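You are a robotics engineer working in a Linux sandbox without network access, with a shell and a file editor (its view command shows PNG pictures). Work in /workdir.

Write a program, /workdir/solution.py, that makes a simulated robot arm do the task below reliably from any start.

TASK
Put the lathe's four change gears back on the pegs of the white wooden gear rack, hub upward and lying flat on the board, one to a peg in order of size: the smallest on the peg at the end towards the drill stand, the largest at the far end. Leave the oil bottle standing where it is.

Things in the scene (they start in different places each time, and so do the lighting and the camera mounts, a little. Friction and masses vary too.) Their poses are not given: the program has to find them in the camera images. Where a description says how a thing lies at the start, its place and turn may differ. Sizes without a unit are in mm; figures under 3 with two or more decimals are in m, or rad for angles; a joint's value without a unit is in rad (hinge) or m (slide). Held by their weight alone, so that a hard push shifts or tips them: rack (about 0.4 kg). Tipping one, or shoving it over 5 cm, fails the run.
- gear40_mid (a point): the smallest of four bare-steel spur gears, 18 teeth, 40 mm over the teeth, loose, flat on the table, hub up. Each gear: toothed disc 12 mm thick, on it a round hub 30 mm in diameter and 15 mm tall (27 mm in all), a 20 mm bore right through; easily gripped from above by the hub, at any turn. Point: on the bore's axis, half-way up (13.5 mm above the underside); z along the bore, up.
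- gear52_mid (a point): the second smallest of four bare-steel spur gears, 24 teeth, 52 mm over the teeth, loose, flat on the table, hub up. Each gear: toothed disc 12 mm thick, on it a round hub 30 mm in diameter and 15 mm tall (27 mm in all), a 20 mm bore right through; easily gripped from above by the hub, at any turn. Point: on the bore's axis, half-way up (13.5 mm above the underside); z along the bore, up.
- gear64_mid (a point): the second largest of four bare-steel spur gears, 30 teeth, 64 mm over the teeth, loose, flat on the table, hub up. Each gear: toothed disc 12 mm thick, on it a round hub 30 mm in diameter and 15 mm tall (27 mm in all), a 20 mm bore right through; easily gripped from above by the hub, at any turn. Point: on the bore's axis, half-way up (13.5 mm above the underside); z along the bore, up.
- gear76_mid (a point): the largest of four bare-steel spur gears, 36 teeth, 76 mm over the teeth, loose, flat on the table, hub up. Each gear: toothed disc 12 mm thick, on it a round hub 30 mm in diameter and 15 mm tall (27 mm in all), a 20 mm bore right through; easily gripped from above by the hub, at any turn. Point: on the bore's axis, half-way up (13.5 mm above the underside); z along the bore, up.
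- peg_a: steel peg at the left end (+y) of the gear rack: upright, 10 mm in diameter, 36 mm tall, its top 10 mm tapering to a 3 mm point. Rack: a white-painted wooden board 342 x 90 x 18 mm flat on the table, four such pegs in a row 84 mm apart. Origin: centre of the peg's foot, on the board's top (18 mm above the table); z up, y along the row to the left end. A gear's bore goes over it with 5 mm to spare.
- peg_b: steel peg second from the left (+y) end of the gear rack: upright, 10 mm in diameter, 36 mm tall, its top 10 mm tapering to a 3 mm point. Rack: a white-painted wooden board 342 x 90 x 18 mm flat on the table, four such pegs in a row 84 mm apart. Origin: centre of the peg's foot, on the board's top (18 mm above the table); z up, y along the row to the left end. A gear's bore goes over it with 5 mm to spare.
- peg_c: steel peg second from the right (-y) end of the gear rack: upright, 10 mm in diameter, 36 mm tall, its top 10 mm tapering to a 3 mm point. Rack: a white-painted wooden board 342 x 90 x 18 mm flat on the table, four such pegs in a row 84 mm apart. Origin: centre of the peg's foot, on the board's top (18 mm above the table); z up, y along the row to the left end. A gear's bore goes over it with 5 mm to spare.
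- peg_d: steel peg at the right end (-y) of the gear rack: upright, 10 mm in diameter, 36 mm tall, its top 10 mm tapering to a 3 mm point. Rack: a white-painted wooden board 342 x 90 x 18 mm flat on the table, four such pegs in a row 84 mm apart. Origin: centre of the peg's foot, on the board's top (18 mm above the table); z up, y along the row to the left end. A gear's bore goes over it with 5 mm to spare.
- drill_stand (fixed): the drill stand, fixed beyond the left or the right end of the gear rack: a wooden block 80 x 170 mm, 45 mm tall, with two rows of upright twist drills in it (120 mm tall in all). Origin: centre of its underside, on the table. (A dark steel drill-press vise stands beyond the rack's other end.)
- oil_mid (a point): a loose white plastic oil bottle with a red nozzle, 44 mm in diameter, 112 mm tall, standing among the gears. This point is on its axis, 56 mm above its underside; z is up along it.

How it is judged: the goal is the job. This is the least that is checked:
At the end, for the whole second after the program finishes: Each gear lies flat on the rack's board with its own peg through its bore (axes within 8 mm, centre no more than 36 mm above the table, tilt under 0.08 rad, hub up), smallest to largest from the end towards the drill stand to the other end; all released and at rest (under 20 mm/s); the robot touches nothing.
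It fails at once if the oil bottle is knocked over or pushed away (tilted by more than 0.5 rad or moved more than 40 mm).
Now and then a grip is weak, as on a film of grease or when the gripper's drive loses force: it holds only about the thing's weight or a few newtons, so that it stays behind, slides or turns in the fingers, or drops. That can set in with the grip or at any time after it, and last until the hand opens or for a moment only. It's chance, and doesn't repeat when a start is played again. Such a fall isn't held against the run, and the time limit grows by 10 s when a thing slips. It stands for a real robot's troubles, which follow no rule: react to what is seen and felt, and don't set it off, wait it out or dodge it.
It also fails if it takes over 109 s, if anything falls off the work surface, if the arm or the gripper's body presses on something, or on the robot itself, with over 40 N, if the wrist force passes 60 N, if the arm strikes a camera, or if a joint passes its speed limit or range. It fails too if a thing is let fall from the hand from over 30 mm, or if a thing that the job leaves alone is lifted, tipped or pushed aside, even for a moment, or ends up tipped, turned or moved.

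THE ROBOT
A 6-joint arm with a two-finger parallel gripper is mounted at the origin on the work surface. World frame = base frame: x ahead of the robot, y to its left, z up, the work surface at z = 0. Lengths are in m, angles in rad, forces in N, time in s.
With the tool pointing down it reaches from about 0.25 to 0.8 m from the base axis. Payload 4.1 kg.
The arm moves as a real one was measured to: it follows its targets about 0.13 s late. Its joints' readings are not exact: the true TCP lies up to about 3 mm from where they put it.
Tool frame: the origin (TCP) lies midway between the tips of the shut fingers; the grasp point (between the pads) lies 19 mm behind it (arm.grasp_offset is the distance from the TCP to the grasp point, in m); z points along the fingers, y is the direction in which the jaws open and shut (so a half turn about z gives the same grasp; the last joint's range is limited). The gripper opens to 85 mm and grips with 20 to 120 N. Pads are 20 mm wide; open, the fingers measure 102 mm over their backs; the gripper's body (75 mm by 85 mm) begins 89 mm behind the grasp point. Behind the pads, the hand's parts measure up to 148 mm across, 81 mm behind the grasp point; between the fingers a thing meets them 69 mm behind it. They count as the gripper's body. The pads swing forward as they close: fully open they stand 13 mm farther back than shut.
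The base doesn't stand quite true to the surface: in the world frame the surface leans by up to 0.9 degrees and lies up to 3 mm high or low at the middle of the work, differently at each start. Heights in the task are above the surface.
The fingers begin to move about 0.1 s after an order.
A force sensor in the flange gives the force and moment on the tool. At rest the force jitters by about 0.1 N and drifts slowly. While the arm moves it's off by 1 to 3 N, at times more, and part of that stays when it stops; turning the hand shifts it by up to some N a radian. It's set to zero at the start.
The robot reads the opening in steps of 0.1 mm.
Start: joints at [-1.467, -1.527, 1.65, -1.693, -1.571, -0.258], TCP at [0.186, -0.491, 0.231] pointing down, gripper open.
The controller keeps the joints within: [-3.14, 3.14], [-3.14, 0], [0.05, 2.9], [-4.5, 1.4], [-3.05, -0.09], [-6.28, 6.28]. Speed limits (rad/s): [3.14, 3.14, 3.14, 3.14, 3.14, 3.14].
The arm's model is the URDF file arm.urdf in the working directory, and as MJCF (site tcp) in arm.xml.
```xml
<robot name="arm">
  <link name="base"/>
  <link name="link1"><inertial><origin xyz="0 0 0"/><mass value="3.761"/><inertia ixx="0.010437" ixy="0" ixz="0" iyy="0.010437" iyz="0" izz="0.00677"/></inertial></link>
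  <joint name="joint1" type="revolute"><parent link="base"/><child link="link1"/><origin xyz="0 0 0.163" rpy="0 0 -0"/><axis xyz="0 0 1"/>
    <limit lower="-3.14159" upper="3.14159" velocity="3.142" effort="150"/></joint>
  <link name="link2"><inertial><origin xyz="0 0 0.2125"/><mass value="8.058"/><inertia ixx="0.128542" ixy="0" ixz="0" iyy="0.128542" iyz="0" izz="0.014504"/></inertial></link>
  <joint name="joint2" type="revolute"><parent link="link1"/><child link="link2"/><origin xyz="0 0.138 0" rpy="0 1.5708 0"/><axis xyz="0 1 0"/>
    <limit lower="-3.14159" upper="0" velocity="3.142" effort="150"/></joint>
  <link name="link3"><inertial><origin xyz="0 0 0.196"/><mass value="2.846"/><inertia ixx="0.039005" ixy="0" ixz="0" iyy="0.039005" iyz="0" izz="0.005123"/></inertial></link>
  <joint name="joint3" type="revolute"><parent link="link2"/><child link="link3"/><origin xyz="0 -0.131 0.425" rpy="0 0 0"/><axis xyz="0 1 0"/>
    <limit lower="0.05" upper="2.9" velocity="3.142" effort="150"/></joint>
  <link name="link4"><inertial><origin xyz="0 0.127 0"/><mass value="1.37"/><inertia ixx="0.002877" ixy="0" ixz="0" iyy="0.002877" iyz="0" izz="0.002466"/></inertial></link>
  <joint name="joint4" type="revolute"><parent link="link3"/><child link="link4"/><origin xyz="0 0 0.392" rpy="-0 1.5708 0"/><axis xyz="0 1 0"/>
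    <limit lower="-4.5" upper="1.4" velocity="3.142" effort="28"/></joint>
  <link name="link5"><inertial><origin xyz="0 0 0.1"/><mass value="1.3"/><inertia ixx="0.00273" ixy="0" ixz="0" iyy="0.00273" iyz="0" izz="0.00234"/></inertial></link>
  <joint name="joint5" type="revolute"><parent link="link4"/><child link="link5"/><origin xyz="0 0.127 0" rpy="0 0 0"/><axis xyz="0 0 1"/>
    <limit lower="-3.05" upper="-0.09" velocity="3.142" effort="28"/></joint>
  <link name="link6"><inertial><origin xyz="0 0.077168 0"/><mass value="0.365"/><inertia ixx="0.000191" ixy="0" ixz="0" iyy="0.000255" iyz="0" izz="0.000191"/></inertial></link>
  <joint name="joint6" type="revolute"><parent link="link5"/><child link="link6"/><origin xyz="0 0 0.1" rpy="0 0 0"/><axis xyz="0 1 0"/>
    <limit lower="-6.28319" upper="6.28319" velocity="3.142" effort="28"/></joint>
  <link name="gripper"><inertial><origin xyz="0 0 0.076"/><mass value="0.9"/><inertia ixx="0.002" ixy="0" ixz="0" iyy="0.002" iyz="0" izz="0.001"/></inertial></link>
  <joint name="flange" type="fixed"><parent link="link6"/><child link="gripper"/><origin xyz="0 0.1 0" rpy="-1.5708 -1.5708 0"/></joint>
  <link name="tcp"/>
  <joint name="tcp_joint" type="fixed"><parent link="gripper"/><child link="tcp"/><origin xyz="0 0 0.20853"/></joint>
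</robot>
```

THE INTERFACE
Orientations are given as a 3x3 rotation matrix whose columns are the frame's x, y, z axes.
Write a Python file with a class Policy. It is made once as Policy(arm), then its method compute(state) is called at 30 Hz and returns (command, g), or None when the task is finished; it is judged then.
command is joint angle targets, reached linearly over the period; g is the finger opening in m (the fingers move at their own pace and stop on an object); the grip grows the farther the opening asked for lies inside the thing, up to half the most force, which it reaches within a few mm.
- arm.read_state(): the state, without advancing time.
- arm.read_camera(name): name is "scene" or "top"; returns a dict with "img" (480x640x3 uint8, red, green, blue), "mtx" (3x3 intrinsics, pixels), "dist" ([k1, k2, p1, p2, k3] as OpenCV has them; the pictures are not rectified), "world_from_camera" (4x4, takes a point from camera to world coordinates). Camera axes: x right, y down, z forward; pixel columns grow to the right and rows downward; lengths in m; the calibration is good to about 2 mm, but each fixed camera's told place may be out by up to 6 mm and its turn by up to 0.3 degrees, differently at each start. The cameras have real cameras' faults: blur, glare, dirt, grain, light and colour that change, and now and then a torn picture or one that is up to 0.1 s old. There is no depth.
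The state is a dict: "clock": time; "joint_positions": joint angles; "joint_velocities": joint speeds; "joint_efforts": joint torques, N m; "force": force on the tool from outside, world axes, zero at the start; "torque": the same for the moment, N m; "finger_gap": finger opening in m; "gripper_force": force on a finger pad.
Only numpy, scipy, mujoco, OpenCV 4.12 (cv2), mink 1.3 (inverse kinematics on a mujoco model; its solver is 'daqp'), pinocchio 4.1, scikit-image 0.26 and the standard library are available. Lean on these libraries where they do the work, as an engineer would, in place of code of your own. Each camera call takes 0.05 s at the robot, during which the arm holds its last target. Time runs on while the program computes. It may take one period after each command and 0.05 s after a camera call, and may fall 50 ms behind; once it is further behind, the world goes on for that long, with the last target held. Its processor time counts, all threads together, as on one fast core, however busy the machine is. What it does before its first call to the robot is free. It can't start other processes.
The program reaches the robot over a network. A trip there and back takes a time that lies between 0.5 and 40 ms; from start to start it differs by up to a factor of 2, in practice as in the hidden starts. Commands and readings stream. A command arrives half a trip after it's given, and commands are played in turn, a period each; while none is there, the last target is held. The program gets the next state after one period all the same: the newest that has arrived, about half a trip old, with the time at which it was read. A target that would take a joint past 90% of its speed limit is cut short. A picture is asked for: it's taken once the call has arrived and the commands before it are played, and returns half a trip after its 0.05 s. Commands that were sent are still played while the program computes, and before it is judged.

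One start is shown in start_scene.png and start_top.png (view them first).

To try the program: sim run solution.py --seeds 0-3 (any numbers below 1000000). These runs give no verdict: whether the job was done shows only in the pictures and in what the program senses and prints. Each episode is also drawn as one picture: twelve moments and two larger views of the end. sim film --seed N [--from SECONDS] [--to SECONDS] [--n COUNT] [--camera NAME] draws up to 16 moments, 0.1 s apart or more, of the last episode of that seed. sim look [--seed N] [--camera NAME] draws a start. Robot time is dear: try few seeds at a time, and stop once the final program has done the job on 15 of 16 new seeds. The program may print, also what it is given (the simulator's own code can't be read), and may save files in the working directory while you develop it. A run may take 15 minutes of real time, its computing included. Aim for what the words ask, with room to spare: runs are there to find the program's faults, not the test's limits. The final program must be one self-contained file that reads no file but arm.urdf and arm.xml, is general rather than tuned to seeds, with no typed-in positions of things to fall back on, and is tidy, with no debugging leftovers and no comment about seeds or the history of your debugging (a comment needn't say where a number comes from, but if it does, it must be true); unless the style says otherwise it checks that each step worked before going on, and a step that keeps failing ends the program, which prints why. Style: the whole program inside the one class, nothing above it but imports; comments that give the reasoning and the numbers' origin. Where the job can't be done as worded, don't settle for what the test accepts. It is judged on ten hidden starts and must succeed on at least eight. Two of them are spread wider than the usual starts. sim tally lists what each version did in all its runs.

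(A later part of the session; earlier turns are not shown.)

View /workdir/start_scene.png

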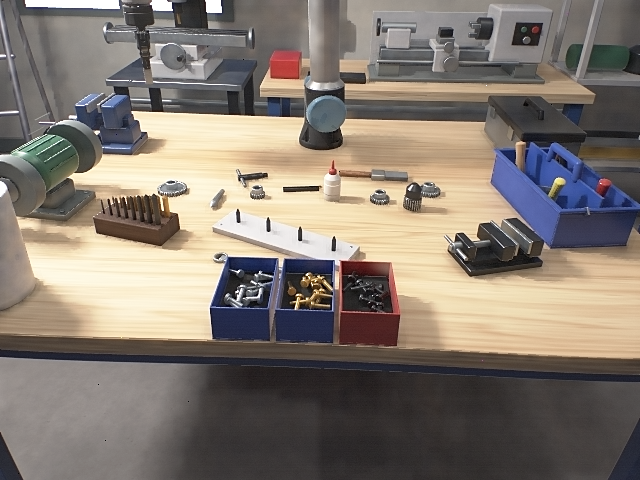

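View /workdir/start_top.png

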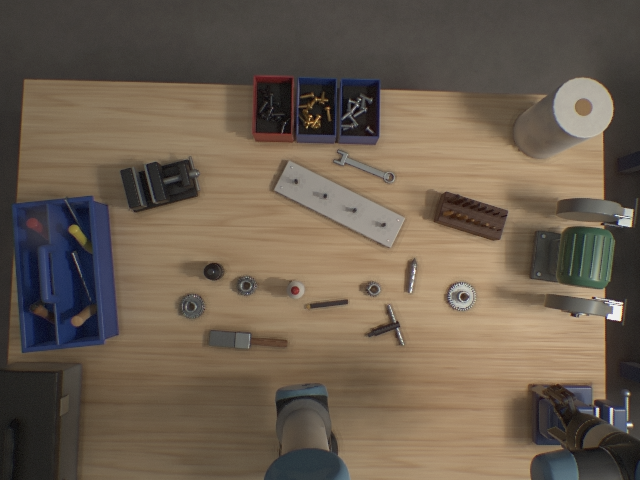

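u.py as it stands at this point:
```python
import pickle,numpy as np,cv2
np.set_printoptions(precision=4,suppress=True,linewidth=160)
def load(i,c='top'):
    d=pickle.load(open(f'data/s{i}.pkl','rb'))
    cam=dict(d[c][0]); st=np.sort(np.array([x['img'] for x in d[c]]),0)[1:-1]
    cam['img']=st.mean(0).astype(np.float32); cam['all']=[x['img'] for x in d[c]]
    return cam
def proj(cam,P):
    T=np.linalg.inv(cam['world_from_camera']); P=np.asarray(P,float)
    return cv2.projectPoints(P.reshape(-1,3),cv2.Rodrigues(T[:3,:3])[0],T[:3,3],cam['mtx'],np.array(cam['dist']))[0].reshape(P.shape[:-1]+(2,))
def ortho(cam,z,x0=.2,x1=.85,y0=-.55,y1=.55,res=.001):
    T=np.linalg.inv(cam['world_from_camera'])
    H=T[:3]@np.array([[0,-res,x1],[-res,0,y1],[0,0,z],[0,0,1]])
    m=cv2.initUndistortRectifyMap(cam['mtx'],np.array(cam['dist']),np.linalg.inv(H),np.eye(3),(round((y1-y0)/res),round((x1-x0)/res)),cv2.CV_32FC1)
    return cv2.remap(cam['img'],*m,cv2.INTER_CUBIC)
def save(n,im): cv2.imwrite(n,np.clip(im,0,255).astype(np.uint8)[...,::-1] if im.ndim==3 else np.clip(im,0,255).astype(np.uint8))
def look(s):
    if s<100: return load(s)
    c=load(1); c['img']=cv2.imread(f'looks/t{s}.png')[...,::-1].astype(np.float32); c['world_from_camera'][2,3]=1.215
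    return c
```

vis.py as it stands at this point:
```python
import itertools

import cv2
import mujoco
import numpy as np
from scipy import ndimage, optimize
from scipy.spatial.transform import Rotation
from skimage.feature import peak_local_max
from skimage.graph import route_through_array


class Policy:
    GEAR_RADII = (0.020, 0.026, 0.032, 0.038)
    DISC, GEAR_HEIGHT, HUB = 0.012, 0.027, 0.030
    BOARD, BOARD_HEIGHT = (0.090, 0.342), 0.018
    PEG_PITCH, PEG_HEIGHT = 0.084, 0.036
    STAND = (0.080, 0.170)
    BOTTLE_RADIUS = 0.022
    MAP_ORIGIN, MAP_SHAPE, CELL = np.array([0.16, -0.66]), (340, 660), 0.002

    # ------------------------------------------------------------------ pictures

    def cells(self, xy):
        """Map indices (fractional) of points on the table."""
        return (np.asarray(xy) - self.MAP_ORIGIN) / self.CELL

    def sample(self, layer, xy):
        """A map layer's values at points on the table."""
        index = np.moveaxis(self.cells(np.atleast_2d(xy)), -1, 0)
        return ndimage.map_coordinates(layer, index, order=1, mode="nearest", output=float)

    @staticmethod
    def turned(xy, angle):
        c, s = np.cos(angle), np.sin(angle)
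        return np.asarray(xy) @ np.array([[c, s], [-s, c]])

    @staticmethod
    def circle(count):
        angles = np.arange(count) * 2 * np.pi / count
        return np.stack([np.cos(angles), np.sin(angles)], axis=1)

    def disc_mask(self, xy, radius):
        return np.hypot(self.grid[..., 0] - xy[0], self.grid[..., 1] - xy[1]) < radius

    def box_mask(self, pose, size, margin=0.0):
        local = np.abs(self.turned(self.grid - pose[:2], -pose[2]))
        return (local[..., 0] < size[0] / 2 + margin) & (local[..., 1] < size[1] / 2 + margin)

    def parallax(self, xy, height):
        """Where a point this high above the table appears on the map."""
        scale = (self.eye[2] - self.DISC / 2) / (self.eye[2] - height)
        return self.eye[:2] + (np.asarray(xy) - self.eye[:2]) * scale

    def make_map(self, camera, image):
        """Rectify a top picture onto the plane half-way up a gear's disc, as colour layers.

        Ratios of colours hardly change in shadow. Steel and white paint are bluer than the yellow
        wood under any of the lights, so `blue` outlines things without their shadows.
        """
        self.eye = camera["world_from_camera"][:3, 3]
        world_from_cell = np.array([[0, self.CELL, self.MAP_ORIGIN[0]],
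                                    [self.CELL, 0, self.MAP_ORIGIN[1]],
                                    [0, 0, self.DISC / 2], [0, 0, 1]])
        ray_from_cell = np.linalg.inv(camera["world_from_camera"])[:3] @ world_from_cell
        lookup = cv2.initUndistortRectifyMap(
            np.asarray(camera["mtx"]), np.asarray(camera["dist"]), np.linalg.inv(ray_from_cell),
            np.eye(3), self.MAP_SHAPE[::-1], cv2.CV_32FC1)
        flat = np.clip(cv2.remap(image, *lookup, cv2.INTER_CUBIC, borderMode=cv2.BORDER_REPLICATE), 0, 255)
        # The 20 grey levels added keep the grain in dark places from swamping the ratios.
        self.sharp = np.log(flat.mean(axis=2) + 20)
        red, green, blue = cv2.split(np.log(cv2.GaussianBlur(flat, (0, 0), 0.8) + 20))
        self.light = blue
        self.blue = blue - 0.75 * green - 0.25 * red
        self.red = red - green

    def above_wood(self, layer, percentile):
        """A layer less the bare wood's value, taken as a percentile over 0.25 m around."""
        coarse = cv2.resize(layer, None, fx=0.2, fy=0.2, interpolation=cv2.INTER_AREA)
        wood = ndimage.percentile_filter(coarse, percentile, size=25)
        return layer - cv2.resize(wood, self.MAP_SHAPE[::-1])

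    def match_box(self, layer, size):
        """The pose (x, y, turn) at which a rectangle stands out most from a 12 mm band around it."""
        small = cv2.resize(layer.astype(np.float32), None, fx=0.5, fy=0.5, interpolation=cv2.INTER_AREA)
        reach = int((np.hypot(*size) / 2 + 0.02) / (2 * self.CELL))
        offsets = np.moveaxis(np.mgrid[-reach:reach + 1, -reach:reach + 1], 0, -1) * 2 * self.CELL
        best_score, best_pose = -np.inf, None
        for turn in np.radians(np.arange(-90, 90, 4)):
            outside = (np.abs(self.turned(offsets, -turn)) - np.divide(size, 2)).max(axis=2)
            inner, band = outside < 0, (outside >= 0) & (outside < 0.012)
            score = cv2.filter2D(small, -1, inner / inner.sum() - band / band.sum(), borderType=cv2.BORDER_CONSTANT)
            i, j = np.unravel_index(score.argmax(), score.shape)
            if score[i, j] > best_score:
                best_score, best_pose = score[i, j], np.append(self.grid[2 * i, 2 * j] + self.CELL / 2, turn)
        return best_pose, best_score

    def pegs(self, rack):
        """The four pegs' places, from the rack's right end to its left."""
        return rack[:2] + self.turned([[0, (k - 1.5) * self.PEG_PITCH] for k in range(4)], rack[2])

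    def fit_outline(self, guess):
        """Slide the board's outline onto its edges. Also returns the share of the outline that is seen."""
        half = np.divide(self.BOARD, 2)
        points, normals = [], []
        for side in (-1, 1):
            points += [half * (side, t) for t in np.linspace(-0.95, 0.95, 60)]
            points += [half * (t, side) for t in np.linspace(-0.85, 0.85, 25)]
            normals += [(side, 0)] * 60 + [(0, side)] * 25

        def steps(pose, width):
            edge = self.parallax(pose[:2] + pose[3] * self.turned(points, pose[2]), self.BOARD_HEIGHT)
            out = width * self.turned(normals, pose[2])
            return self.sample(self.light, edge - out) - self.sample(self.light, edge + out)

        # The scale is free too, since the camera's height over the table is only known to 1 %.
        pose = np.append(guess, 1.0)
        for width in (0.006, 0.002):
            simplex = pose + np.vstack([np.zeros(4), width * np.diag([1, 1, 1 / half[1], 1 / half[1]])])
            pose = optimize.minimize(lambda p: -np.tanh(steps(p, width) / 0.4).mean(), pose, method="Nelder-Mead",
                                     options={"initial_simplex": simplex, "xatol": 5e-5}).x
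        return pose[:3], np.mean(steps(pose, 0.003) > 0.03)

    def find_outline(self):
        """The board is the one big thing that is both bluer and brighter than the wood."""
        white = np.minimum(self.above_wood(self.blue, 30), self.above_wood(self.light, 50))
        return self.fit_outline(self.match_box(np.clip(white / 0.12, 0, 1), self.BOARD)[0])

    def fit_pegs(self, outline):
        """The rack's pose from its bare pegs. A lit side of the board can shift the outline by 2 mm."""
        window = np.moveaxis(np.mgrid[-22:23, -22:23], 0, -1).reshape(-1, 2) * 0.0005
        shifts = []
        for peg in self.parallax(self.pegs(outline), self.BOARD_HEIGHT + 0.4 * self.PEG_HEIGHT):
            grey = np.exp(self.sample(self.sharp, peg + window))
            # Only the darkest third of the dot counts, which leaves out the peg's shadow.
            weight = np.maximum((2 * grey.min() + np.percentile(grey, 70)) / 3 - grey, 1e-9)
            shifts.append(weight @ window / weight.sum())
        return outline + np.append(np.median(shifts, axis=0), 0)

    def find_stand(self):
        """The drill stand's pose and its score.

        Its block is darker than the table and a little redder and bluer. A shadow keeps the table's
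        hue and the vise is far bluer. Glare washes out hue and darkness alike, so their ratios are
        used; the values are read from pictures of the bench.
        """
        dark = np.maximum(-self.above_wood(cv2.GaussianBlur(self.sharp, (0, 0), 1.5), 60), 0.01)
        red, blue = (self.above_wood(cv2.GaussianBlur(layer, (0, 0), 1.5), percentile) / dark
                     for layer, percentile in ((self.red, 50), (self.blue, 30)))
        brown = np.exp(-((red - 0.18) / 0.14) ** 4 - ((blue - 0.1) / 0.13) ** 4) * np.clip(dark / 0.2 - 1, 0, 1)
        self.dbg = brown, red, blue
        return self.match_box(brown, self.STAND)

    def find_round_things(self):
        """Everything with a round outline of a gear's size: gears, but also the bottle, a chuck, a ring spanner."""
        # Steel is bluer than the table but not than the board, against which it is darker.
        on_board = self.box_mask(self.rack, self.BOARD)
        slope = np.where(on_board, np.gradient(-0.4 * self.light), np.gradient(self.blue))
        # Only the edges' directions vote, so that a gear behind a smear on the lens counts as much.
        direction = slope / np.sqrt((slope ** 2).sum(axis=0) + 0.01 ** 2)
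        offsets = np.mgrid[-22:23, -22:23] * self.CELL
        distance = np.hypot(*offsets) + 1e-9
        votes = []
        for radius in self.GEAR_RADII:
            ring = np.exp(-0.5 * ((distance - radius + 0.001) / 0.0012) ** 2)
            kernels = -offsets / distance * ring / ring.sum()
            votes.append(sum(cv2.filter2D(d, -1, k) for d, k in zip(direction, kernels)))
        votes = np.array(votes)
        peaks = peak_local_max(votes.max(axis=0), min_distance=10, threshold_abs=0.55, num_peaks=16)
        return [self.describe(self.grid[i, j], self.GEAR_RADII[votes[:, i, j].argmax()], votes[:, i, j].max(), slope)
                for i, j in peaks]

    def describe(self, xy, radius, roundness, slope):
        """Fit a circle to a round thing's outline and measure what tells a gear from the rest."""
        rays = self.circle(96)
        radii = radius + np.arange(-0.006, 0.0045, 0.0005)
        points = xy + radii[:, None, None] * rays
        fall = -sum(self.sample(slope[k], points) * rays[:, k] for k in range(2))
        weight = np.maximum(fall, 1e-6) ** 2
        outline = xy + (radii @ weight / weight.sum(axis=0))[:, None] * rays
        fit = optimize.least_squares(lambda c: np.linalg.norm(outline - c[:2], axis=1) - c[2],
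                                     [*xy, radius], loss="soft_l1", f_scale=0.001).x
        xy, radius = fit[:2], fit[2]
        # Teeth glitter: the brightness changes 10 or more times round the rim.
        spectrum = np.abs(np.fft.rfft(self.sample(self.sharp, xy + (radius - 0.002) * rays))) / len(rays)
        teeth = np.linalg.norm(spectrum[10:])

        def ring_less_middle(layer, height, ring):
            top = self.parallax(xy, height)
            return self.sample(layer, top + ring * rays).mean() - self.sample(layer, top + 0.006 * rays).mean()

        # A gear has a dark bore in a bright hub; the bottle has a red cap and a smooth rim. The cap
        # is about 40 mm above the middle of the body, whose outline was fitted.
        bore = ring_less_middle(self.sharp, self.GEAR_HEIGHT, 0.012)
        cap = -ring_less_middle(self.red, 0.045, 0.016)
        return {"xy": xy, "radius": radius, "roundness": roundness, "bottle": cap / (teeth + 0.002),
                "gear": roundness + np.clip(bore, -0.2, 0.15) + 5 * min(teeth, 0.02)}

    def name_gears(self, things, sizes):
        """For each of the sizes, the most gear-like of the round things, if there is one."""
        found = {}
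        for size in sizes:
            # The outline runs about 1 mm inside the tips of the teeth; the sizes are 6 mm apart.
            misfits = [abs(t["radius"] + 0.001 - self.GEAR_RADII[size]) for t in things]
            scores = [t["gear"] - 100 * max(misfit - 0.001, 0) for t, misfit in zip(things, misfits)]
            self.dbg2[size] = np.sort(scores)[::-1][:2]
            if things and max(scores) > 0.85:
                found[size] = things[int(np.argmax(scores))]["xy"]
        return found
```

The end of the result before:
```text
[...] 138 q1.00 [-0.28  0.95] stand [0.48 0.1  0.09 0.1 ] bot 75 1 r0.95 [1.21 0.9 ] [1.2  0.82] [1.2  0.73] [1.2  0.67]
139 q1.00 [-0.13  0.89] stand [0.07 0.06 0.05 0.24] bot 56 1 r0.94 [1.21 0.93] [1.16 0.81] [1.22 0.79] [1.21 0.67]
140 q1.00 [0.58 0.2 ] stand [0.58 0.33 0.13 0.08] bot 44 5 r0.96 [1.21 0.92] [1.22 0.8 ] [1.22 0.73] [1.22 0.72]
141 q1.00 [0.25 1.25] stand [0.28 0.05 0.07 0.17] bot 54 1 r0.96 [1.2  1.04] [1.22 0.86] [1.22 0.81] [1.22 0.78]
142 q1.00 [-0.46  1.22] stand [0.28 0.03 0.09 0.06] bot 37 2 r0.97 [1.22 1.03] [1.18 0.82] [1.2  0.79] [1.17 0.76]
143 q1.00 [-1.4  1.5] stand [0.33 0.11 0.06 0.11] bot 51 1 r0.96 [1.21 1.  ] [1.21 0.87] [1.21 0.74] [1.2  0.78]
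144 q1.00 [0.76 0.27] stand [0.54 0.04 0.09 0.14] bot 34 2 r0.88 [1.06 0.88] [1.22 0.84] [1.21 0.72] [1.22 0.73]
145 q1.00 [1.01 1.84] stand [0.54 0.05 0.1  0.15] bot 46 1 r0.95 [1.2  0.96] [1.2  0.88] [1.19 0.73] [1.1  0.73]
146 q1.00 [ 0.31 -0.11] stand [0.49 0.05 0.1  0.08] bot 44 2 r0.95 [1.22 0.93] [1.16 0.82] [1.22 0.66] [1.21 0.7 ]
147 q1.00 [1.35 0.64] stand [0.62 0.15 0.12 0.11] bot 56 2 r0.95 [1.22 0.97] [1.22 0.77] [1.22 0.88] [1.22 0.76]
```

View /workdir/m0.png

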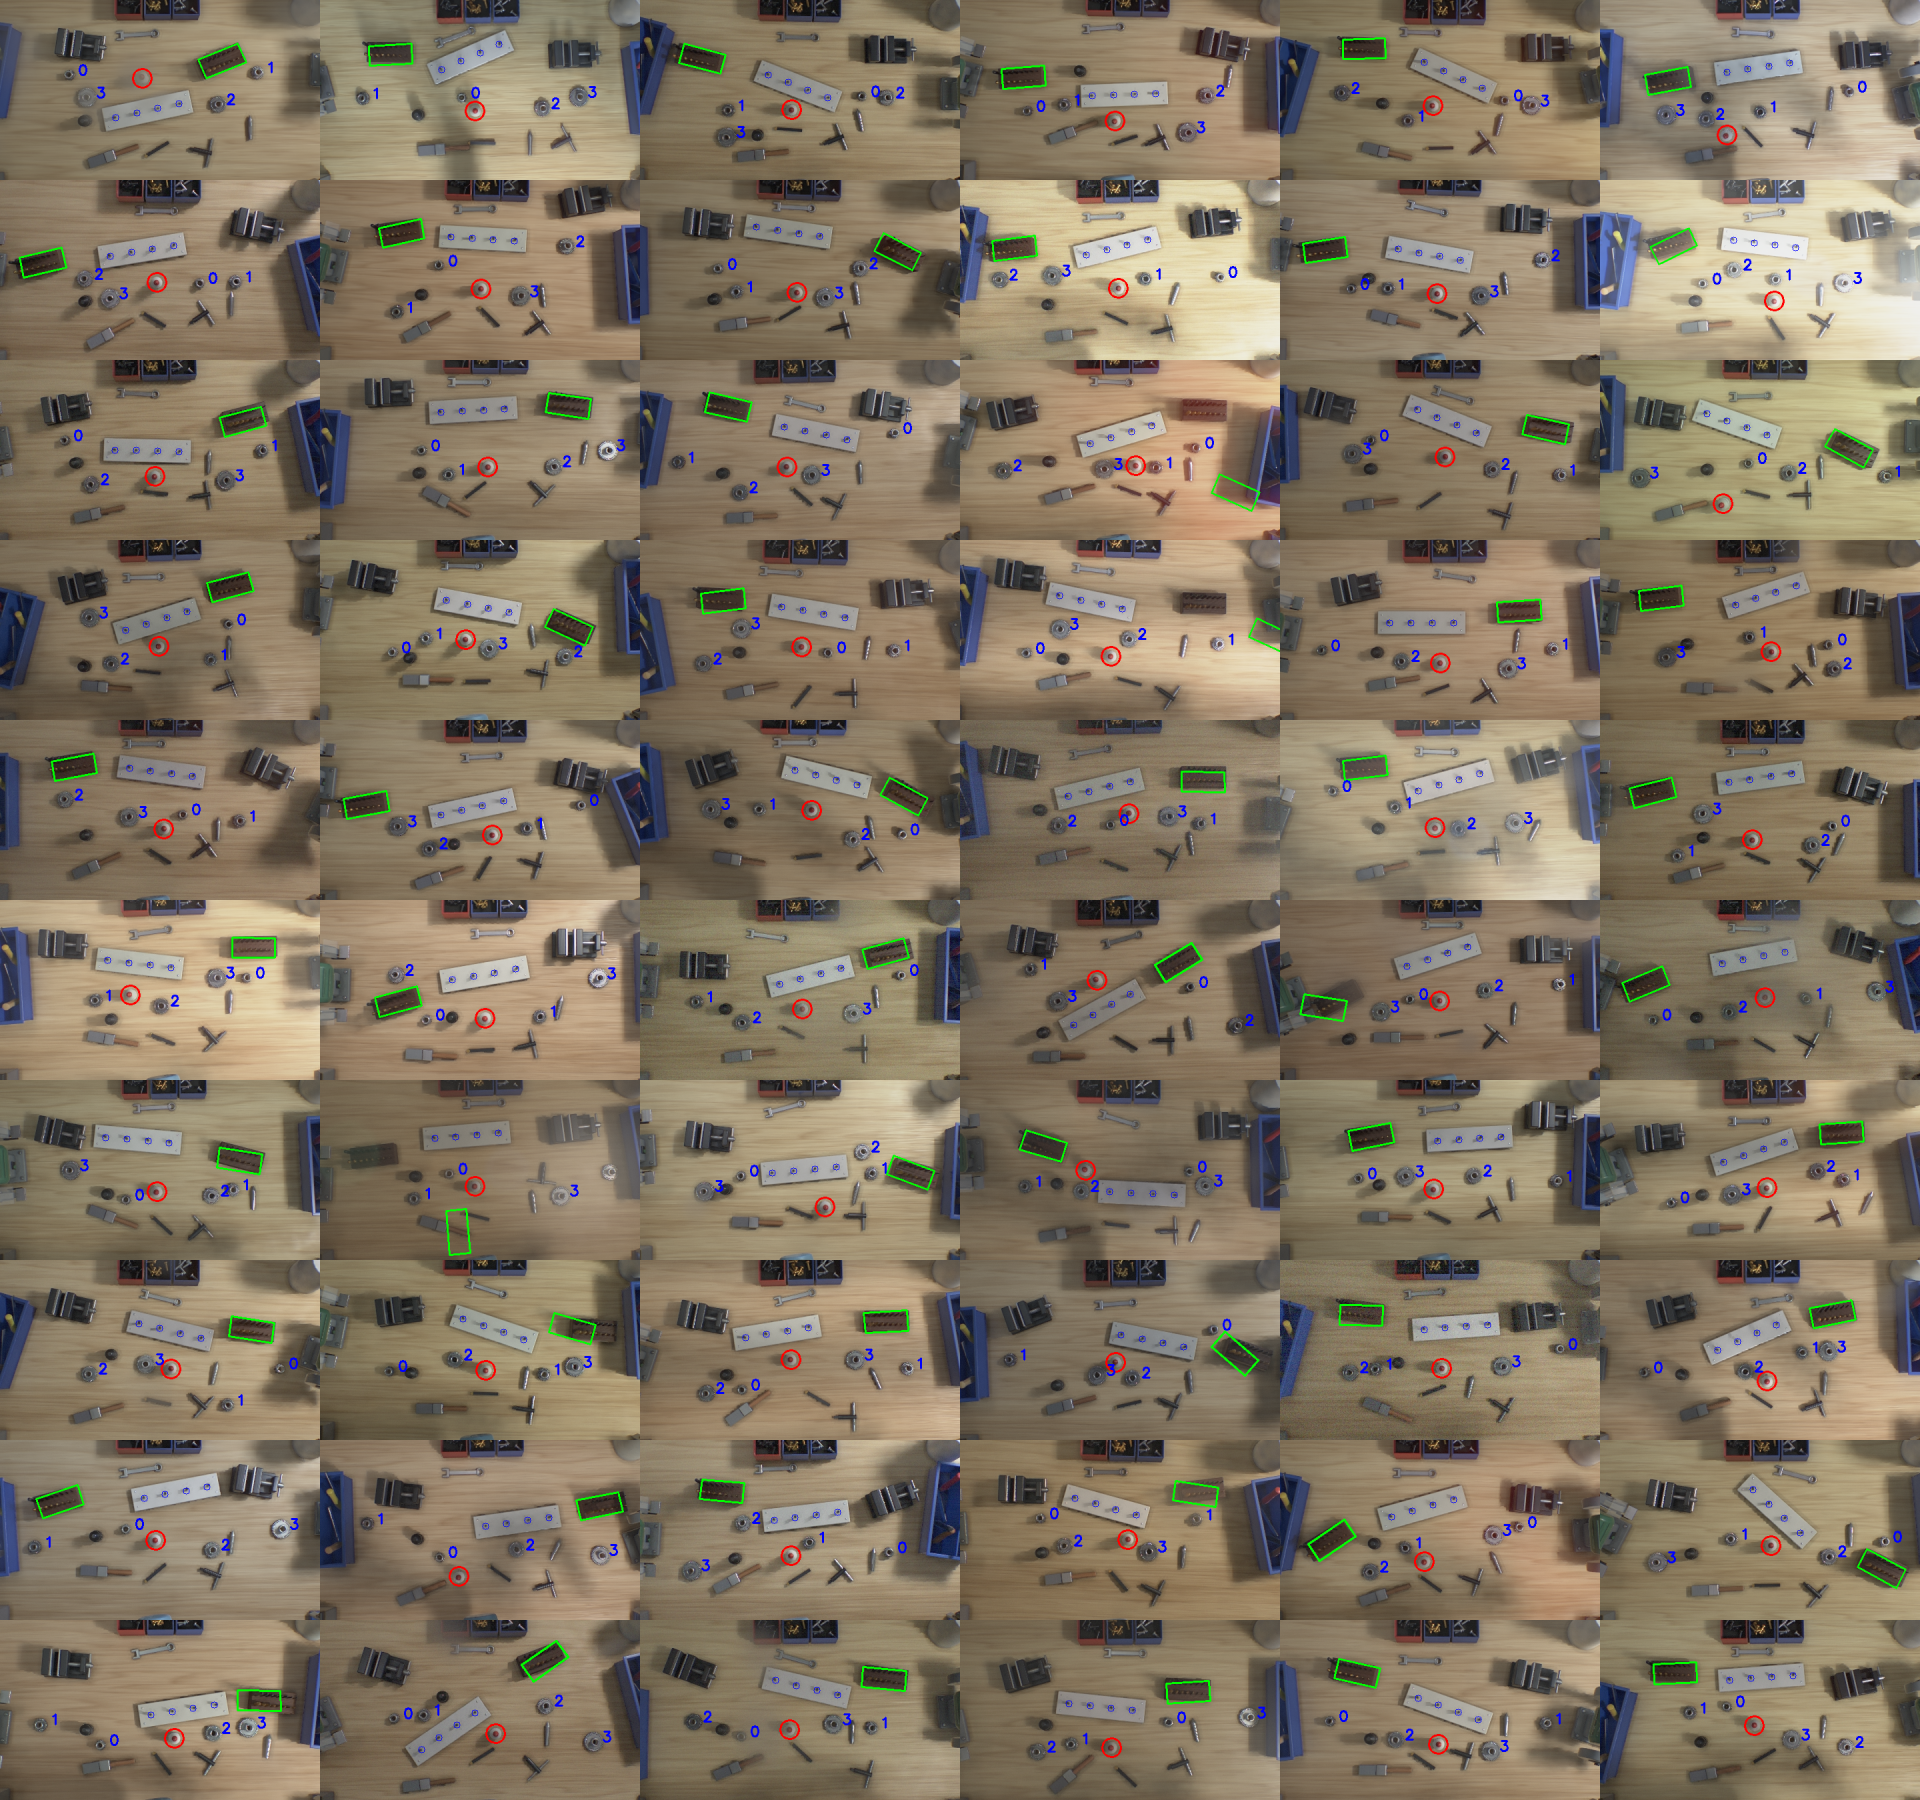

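```bash
cd /workdir; python - <<'E'
s=open('vision.txt').read()
a=s.index('    def match_box'); b=s.index('    def pegs')
s=s[:a]+'''    @staticmethod
    def directions(slope, faint):
        """Edges as unit vectors, so that a thing behind glare or a smear on the lens counts in full."""
        return slope / np.sqrt((slope ** 2).sum(axis=0) + faint ** 2)

    def match_box(self, layer, size):
        """Per cell of a half-size map: how well a raised rectangle's edges fit there, and at which turn."""
        small = cv2.resize(layer.astype(np.float32), None, fx=0.5, fy=0.5, interpolation=cv2.INTER_AREA)
        edges = self.directions(np.array(np.gradient(small)), 0.05)
        reach = int(np.hypot(*size) / (4 * self.CELL)) + 3
        offsets = np.moveaxis(np.mgrid[-reach:reach + 1, -reach:reach + 1], 0, -1) * 2 * self.CELL
        turns = np.radians(np.arange(-90, 90, 4))
        votes = []
        for turn in turns:
            inside = (np.abs(self.turned(offsets, -turn)) < np.divide(size, 2)).all(axis=2)
            kernels = np.array(np.gradient(ndimage.gaussian_filter(inside.astype(float), 0.7)))
            kernels /= np.hypot(*kernels).sum()
            votes.append(sum(cv2.filter2D(e, -1, k, borderType=cv2.BORDER_CONSTANT) for e, k in zip(edges, kernels)))
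        return np.max(votes, axis=0), turns[np.argmax(votes, axis=0)]

    def find_boxes(self, layer, size, count):
        """The best places for a rectangle, as (score, pose); a pose is (x, y, turn)."""
        votes, turns = self.match_box(layer, size)
        return [(votes[i, j], np.append(self.grid[2 * i, 2 * j] + self.CELL / 2, turns[i, j]))
                for i, j in peak_local_max(votes, min_distance=12, num_peaks=count)]

'''+s[b:]
s=s.replace("self.match_box(np.clip(white / 0.12, 0, 1), self.BOARD)[0])","self.find_boxes(np.clip(white, 0, 0.3), self.BOARD, 1)[0][1])")
a=s.index('    def find_stand'); b=s.index('    def find_round_things')
s=s[:a]+'''    def find_stand(self):
        out=[]
        board=self.box_mask(self.rack, self.BOARD)
        gb=-(self.blue+.25*self.red)
        for v,pose in self.find_boxes(-self.sharp, (0.086,0.188), 6):
            m=self.box_mask(pose,self.STAND,-.004); band=self.box_mask(pose,self.STAND,.04)&~self.box_mask(pose,self.STAND,.015)
            f=[np.median(l[k])-np.median(l[board]) for l in (self.red,gb) for k in (m,band)]
            out.append(np.array([*pose,v,*f,np.percentile(self.sharp[band],70)-np.median(self.sharp[m]),np.subtract(*np.percentile(self.light[m],[90,10]))]))
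        return out

'''+s[b:]
s=s.replace('''        # Only the edges' directions vote, so that a gear behind a smear on the lens counts as much.
        direction = slope / np.sqrt((slope ** 2).sum(axis=0) + 0.01 ** 2)
''','''        direction = self.directions(slope, 0.01)
''')
open('vision.txt','w').write(s)
E
cat head.txt const0.txt vision.txt > vis.py
cat > p3.py <<'E'
from u import *
from vis import Policy
P=Policy(); P.grid=P.MAP_ORIGIN+np.moveaxis(np.indices(P.MAP_SHAPE),0,-1)*P.CELL
np.set_printoptions(precision=2,floatmode='fixed',sign=' ',linewidth=250)
ims=[]
for s in list(range(12))+list(range(100,148)):
    c=look(s); P.make_map(c,c['img'])
    o,q=P.find_outline(); P.rack=P.fit_pegs(o); B=P.find_stand()
    print('%3d'%s,'%.2f'%q,B[0][3:],B[1][3:],B[2][3:])
    ims.append(np.hstack([ortho(c,.006,b[0]-.08,b[0]+.08,b[1]-.12,b[1]+.12,.002) for b in B[:3]]))
    if s==125:
        R=P.find_round_things(); X=[(r['xy'],round(r['radius'],4),round(r['roundness'],2),round(r['gear'],2)) for r in R]
        save('m1.png',np.vstack([ortho(c,.006,.16,.84,-.66,.66,.001),np.repeat(cv2.resize(P.blue[::-1,::-1]*600+230,None,fx=2,fy=2)[...,None],3,2)]))
print(*X,sep='\n')
save('m0.png',np.vstack([np.hstack(ims[r*5:r*5+5]) for r in range(12)]))
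E
python p3.py
```

View /workdir/m0.png

View /workdir/m1.png

```text
  0 1.00 [ 0.82  0.19  0.10  0.06  0.16  0.74  0.30] [ 0.49 -0.01  0.09 -0.03  0.15  0.62  0.78] [ 0.44  0.09  0.09  0.14  0.13  0.45  0.49]
  1 1.00 [ 0.82  0.14  0.08  0.07  0.20  0.74  0.27] [ 0.55  0.04  0.07  0.04  0.20  0.54  0.57] [ 0.46  0.05  0.08  0.05  0.20  0.56  0.79]
  2 1.00 [ 0.72  0.16  0.09  0.07  0.17  0.74  0.37] [ 0.57 -0.01  0.09 -0.06  0.17  0.84  0.92] [ 0.45 -0.11 -0.09 -0.46 -0.38  0.82  0.49]
  3 1.00 [ 0.74  0.19  0.10  0.07  0.16  0.65  0.33] [ 0.54  0.13  0.10  0.01  0.12  0.58  0.55] [ 0.52  0.16  0.12 -0.05  0.13  0.73  0.90]
  4 1.00 [ 0.79  0.16  0.06  0.05  0.16  0.72  0.40] [ 0.56  0.12  0.09 -0.00  0.16  0.75  0.82] [ 0.50  0.08  0.07  0.11  0.15  0.54  0.80]
  5 1.00 [ 0.73  0.13  0.12  0.07  0.16  0.58  0.42] [ 0.52  0.05  0.12 -0.04  0.16  0.79  0.68] [ 0.49  0.10  0.12  0.07  0.17  0.50  1.06]
  6 1.00 [ 0.71  0.15  0.10  0.10  0.16  0.72  0.49] [ 0.56  0.01  0.09 -0.07  0.13  0.66  1.00] [ 0.42  0.10  0.09  0.14  0.13  0.42  0.20]
  7 1.00 [ 0.77  0.23  0.14  0.08  0.14  0.77  0.33] [ 0.49  0.07  0.13 -0.06  0.12  0.85  0.79] [ 0.49  0.13  0.14  0.09  0.12  0.50  0.57]
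  8 1.00 [ 0.55  0.22  0.11  0.04  0.12  0.77  0.56] [ 0.47 -0.01  0.09 -0.06  0.12  0.57  0.82] [ 0.39  0.01  0.09 -0.01  0.12  0.29  0.99]
  9 1.00 [ 0.77  0.20  0.08  0.10  0.19  0.85  0.31] [ 0.52 -0.01  0.07 -0.05  0.19  0.87  0.87] [ 0.40  0.08  0.09  0.14  0.20  0.29  0.57]
 10 1.00 [ 0.79  0.19  0.10  0.08  0.17  0.78  0.34] [ 0.56 -0.00  0.10 -0.03  0.15  0.72  0.92] [ 0.54  0.10  0.10  0.13  0.14  0.49  0.19]
 11 1.00 [ 0.65  0.10  0.06  0.06  0.16  0.53  0.19] [ 0.45 -0.08 -0.14 -0.27 -0.34  0.38  0.49] [ 0.43 -0.00  0.04 -0.02  0.12  0.53  0.48]
100 1.00 [ 0.61  0.13  0.11  0.06  0.17  0.71  0.57] [ 0.50  0.10  0.11  0.15  0.17  0.47  0.17] [ 0.49  0.10  0.09  0.15  0.14  0.50  0.21]
101 1.00 [ 0.65  0.15  0.09  0.04  0.14  0.75  0.48] [ 0.55 -0.02  0.08 -0.04  0.14  0.65  0.67] [ 0.48  0.10  0.09  0.12  0.14  0.47  0.75]
102 1.00 [ 0.71  0.12  0.09  0.07  0.15  0.72  0.36] [ 0.51 -0.03  0.08 -0.03  0.13  0.63  0.74] [ 0.42  0.07  0.10  0.10  0.15  0.41  0.17]
103 1.00 [ 0.79  0.38  0.16  0.05  0.14  0.66  0.40] [ 0.48  0.03  0.10 -0.08  0.13  0.73  0.59] [ 0.45  0.13  0.17  0.08  0.10  0.28  0.22]
104 1.00 [ 0.74  0.16  0.10  0.06  0.17  0.61  0.64] [ 0.48 -0.01  0.08 -0.04  0.17  0.62  0.51] [ 0.37 -0.05  0.07 -0.17  0.15  0.45  0.62]
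105 1.00 [ 0.62  0.14  0.09  0.06  0.17  0.74  0.55] [ 0.52  0.00  0.09 -0.03  0.16  0.67  0.63] [ 0.42  0.09  0.08  0.15  0.15  0.43  0.55]
106 1.00 [ 0.82  0.21  0.12  0.07  0.14  0.78  0.34] [ 0.49 -0.23 -0.12 -0.49 -0.38  0.42  0.44] [ 0.48  0.01  0.11 -0.07  0.13  0.82  0.66]
107 1.00 [ 0.79  0.19  0.08  0.08  0.21  0.83  0.39] [ 0.49  0.07  0.08  0.14  0.18  0.33  0.26] [ 0.48  0.09  0.10  0.20  0.22  0.46  0.11]
108 1.00 [ 0.76  0.17  0.12  0.07  0.17  0.67  0.20] [ 0.49  0.04  0.12 -0.04  0.15  0.51  0.74] [ 0.44  0.14  0.12  0.17  0.17  0.13  0.65]
109 1.00 [ 0.81  0.15  0.12  0.06  0.17  0.74  0.39] [ 0.51 -0.02  0.10 -0.02  0.15  0.72  0.68] [ 0.43 -0.00  0.10  0.01  0.16  0.49  0.28]
110 1.00 [ 0.80  0.26  0.12  0.07  0.14  0.68  0.35] [ 0.51  0.12  0.11  0.02  0.12  0.57  0.24] [ 0.50  0.11  0.10 -0.10  0.11  0.58  0.23]
111 1.00 [ 0.77  0.16  0.10  0.08  0.19  0.73  0.38] [ 0.55  0.04  0.09 -0.02  0.10  0.67  0.71] [ 0.52  0.04  0.10 -0.01  0.17  0.74  0.94]
112 1.00 [ 0.72  0.16  0.08  0.10  0.17  0.71  0.32] [ 0.54  0.07  0.09  0.01  0.16  0.66  0.76] [ 0.50  0.10  0.11  0.15  0.18  0.38  0.11]
113 1.00 [ 0.75  0.19  0.09  0.10  0.18  0.68  0.33] [ 0.50  0.03  0.09 -0.02  0.16  0.74  0.86] [ 0.45  0.08  0.09  0.04  0.18  0.60  0.76]
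114 1.00 [ 0.61  0.21  0.12  0.07  0.14  0.61  0.49] [ 0.51  0.00  0.11 -0.06  0.13  0.59  0.58] [ 0.39  0.01  0.11 -0.02  0.13  0.40  0.21]
115 1.00 [ 0.79  0.12  0.10  0.03  0.12  0.58  0.29] [ 0.41  0.02  0.09 -0.03  0.10  0.54  0.55] [ 0.37  0.07  0.09  0.05  0.08  0.25  0.23]
116 1.00 [ 0.77  0.09  0.05  0.03  0.15  0.54  0.12] [ 0.55  0.01  0.02 -0.05 -0.01  0.47  0.15] [ 0.50 -0.04  0.04 -0.02  0.13  0.52  0.39]
117 1.00 [ 0.74  0.20  0.13  0.08  0.17  0.64  0.36] [ 0.52  0.01  0.13 -0.04  0.16  0.70  1.04] [ 0.51  0.09  0.11  0.03  0.11  0.62  0.70]
118 1.00 [ 0.77  0.20  0.11  0.04  0.14  0.65  0.36] [ 0.46 -0.07 -0.10 -0.38 -0.43  0.47  0.57] [ 0.46  0.02  0.11 -0.07  0.12  0.61  0.58]
119 1.00 [ 0.75  0.18  0.13  0.07  0.14  0.75  0.27] [ 0.59  0.09  0.12 -0.11  0.13  0.59  0.25] [ 0.59  0.07  0.11 -0.17  0.11  0.60  0.24]
120 1.00 [ 0.77  0.15  0.10  0.06  0.18  0.59  0.51] [ 0.48  0.09  0.08  0.15  0.17  0.54  0.21] [ 0.46  0.09  0.08  0.14  0.15  0.46  0.23]
121 1.00 [ 0.76  0.13  0.09  0.04  0.14  0.70  0.26] [ 0.48  0.01  0.07 -0.03  0.12  0.50  0.81] [ 0.43  0.08  0.08  0.13  0.14  0.08  0.63]
122 1.00 [ 0.66  0.11  0.13  0.05  0.13  0.41  0.40] [ 0.53  0.13  0.13  0.11  0.12  0.51  0.22] [ 0.49  0.00  0.13 -0.04  0.14  0.40  0.80]
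123 1.00 [ 0.66  0.18  0.11  0.10  0.16  0.64  0.34] [ 0.51  0.10  0.08  0.05  0.02  0.64  0.36] [ 0.50  0.10  0.06  0.00 -0.05  0.55  0.27]
124 1.00 [ 0.75  0.16  0.10  0.06  0.18  0.65  0.37] [ 0.55  0.07  0.09  0.11  0.16  0.61  0.18] [ 0.53  0.08  0.08  0.14  0.16  0.56  0.17]
125 1.00 [ 0.75 -0.02  0.07  0.05  0.14  0.48  0.11] [ 0.40  0.01  0.03 -0.04  0.01  0.23  0.05] [ 0.38  0.02  0.06  0.00  0.04  0.25  0.13]
126 1.00 [ 0.59  0.14  0.08  0.07  0.16  0.74  0.35] [ 0.47  0.08  0.08  0.14  0.14  0.58  0.26] [ 0.47 -0.00  0.07 -0.05  0.17  0.65  0.73]
127 1.00 [ 0.75  0.11  0.10  0.06  0.18  0.60  0.13] [ 0.52  0.02  0.09  0.02  0.19  0.50  0.57] [ 0.42 -0.05 -0.07 -0.27 -0.27  0.48  0.25]
128 1.00 [ 0.72  0.16  0.08  0.08  0.19  0.80  0.43] [ 0.53  0.05  0.07  0.08  0.17  0.40  1.04] [ 0.48  0.06  0.03  0.02 -0.02  0.43  0.24]
129 1.00 [ 0.71  0.23  0.11  0.07  0.16  0.72  0.35] [ 0.49  0.00  0.08 -0.03  0.16  0.55  0.70] [ 0.44  0.07  0.01  0.13  0.08  0.38  0.28]
130 1.00 [ 0.69  0.18  0.09  0.13  0.19  0.74  0.59] [ 0.47 -0.01  0.08 -0.01  0.18  0.74  0.79] [ 0.46 -0.19 -0.14 -0.43 -0.37  0.53  0.52]
131 1.00 [ 0.64  0.16  0.11  0.06  0.17  0.71  0.44] [ 0.47  0.00  0.11 -0.05  0.18  0.73  0.66] [ 0.44  0.10  0.10  0.01  0.03  0.16  0.24]
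132 1.00 [ 0.81  0.19  0.12  0.05  0.14  0.73  0.46] [ 0.60  0.09  0.10 -0.02  0.09  0.70  0.20] [ 0.54  0.10  0.12  0.01  0.12  0.58  0.22]
133 1.00 [ 0.53  0.10  0.10  0.04  0.14  0.58  0.26] [ 0.43  0.00  0.11  0.00  0.17 -0.09  0.36] [ 0.43 -0.00  0.10 -0.02  0.15  0.66  0.64]
134 1.00 [ 0.72  0.16  0.10  0.08  0.18  0.57  0.35] [ 0.49 -0.00  0.08 -0.02  0.16  0.64  0.71] [ 0.39  0.09  0.09  0.16  0.17  0.46  0.77]
135 1.00 [ 0.76  0.17  0.11  0.08  0.17  0.75  0.32] [ 0.50 -0.02  0.11 -0.03  0.16  0.66  0.52] [ 0.48  0.12  0.11  0.01  0.13  0.64  0.32]
136 1.00 [ 0.75  0.18  0.09  0.10  0.15  0.64  0.48] [ 0.52  0.04  0.09 -0.04  0.13  0.65  1.04] [ 0.44  0.06  0.09  0.01  0.13  0.49  1.29]
137 1.00 [ 0.74  0.17  0.13  0.07  0.15  0.80  0.30] [ 0.52 -0.20 -0.07 -0.45 -0.30  0.37  0.35] [ 0.48  0.01  0.12 -0.03  0.15  0.79  0.59]
138 1.00 [ 0.70  0.17  0.10  0.08  0.16  0.77  0.48] [ 0.50  0.01  0.10 -0.05  0.14  0.70  0.92] [ 0.46  0.07  0.10  0.03  0.15  0.57  0.83]
139 1.00 [ 0.58  0.09  0.08  0.07  0.15  0.38  0.16] [ 0.47  0.01  0.09 -0.00  0.18  0.55  0.74] [ 0.47 -0.02  0.08 -0.03  0.17  0.62  0.78]
140 1.00 [ 0.76  0.18  0.09  0.07  0.14  0.72  0.31] [ 0.49  0.17  0.15 -0.01  0.14  0.58  1.04] [ 0.43  0.11  0.14 -0.02  0.14  0.47  0.21]
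141 1.00 [ 0.62  0.14  0.09  0.04  0.17  0.75  0.44] [ 0.48  0.02  0.08 -0.04  0.17  0.59  0.85] [ 0.44  0.04  0.07 -0.13  0.12  0.33  0.27]
142 1.00 [ 0.58  0.18  0.13  0.07  0.13  0.64  0.55] [ 0.52  0.09  0.11 -0.14  0.06  0.25  0.35] [ 0.48 -0.03  0.12 -0.06  0.13  0.59  0.88]
143 1.00 [ 0.79  0.15  0.10  0.06  0.17  0.75  0.40] [ 0.44  0.10  0.10  0.15  0.15  0.53  0.21] [ 0.43  0.12  0.11  0.16  0.17  0.52  0.23]
144 1.00 [ 0.81  0.15  0.09  0.07  0.19  0.74  0.36] [ 0.48 -0.00  0.08 -0.02  0.18  0.75  0.63] [ 0.43  0.01  0.07  0.02  0.15  0.54  0.25]
145 1.00 [ 0.76  0.13  0.07  0.07  0.17  0.60  0.28] [ 0.50 -0.02  0.07 -0.02  0.17  0.62  0.42] [ 0.50  0.01  0.03  0.01  0.05  0.44  0.16]
146 1.00 [ 0.73  0.17  0.09  0.05  0.13  0.70  0.26] [ 0.55 -0.02  0.09 -0.06  0.12  0.67  0.75] [ 0.48  0.04  0.09 -0.01  0.13  0.59  0.64]
147 1.00 [ 0.81  0.17  0.08  0.08  0.19  0.78  0.41] [ 0.52  0.05  0.08 -0.03  0.19  0.84  0.92] [ 0.47 -0.19 -0.13 -0.46 -0.35  0.47  0.54]
(array([ 0.41,  0.27]), np.float64(0.025), np.float32(0.96), np.float64(1.21))
(array([ 0.51,  0.13]), np.float64(0.0184), np.float32(0.95), np.float64(1.2))
(array([ 0.46,  0.03]), np.float64(0.0236), np.float32(0.95), np.float64(1.16))
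(array([ 0.50,  0.26]), np.float64(0.0243), np.float32(0.93), np.float64(0.93))
(array([ 0.41, -0.31]), np.float64(0.0378), np.float32(0.92), np.float64(1.17))
(array([ 0.79, -0.08]), np.float64(0.0175), np.float32(0.83), np.float64(0.97))
(array([ 0.32,  0.22]), np.float64(0.0246), np.float32(0.72), np.float64(0.76))
(array([ 0.31,  0.16]), np.float64(0.0247), np.float32(0.69), np.float64(0.79))
(array([ 0.50, -0.50]), np.float64(0.0269), np.float32(0.68), np.float64(0.74))
(array([ 0.78,  0.06]), np.float64(0.0201), np.float32(0.67), np.float64(0.86))
(array([ 0.75, -0.61]), np.float64(0.018), np.float32(0.66), np.float64(0.67))
(array([ 0.41, -0.19]), np.float64(0.0174), np.float32(0.64), np.float64(0.58))
(array([ 0.35,  0.62]), np.float64(0.0202), np.float32(0.63), np.float64(0.69))
(array([ 0.20,  0.60]), np.float64(0.0246), np.float32(0.63), np.float64(0.65))
(array([ 0.60,  0.61]), np.float64(0.0256), np.float32(0.62), np.float64(0.69))
(array([ 0.68, -0.45]), np.float64(0.0186), np.float32(0.59), np.float64(0.71))
```

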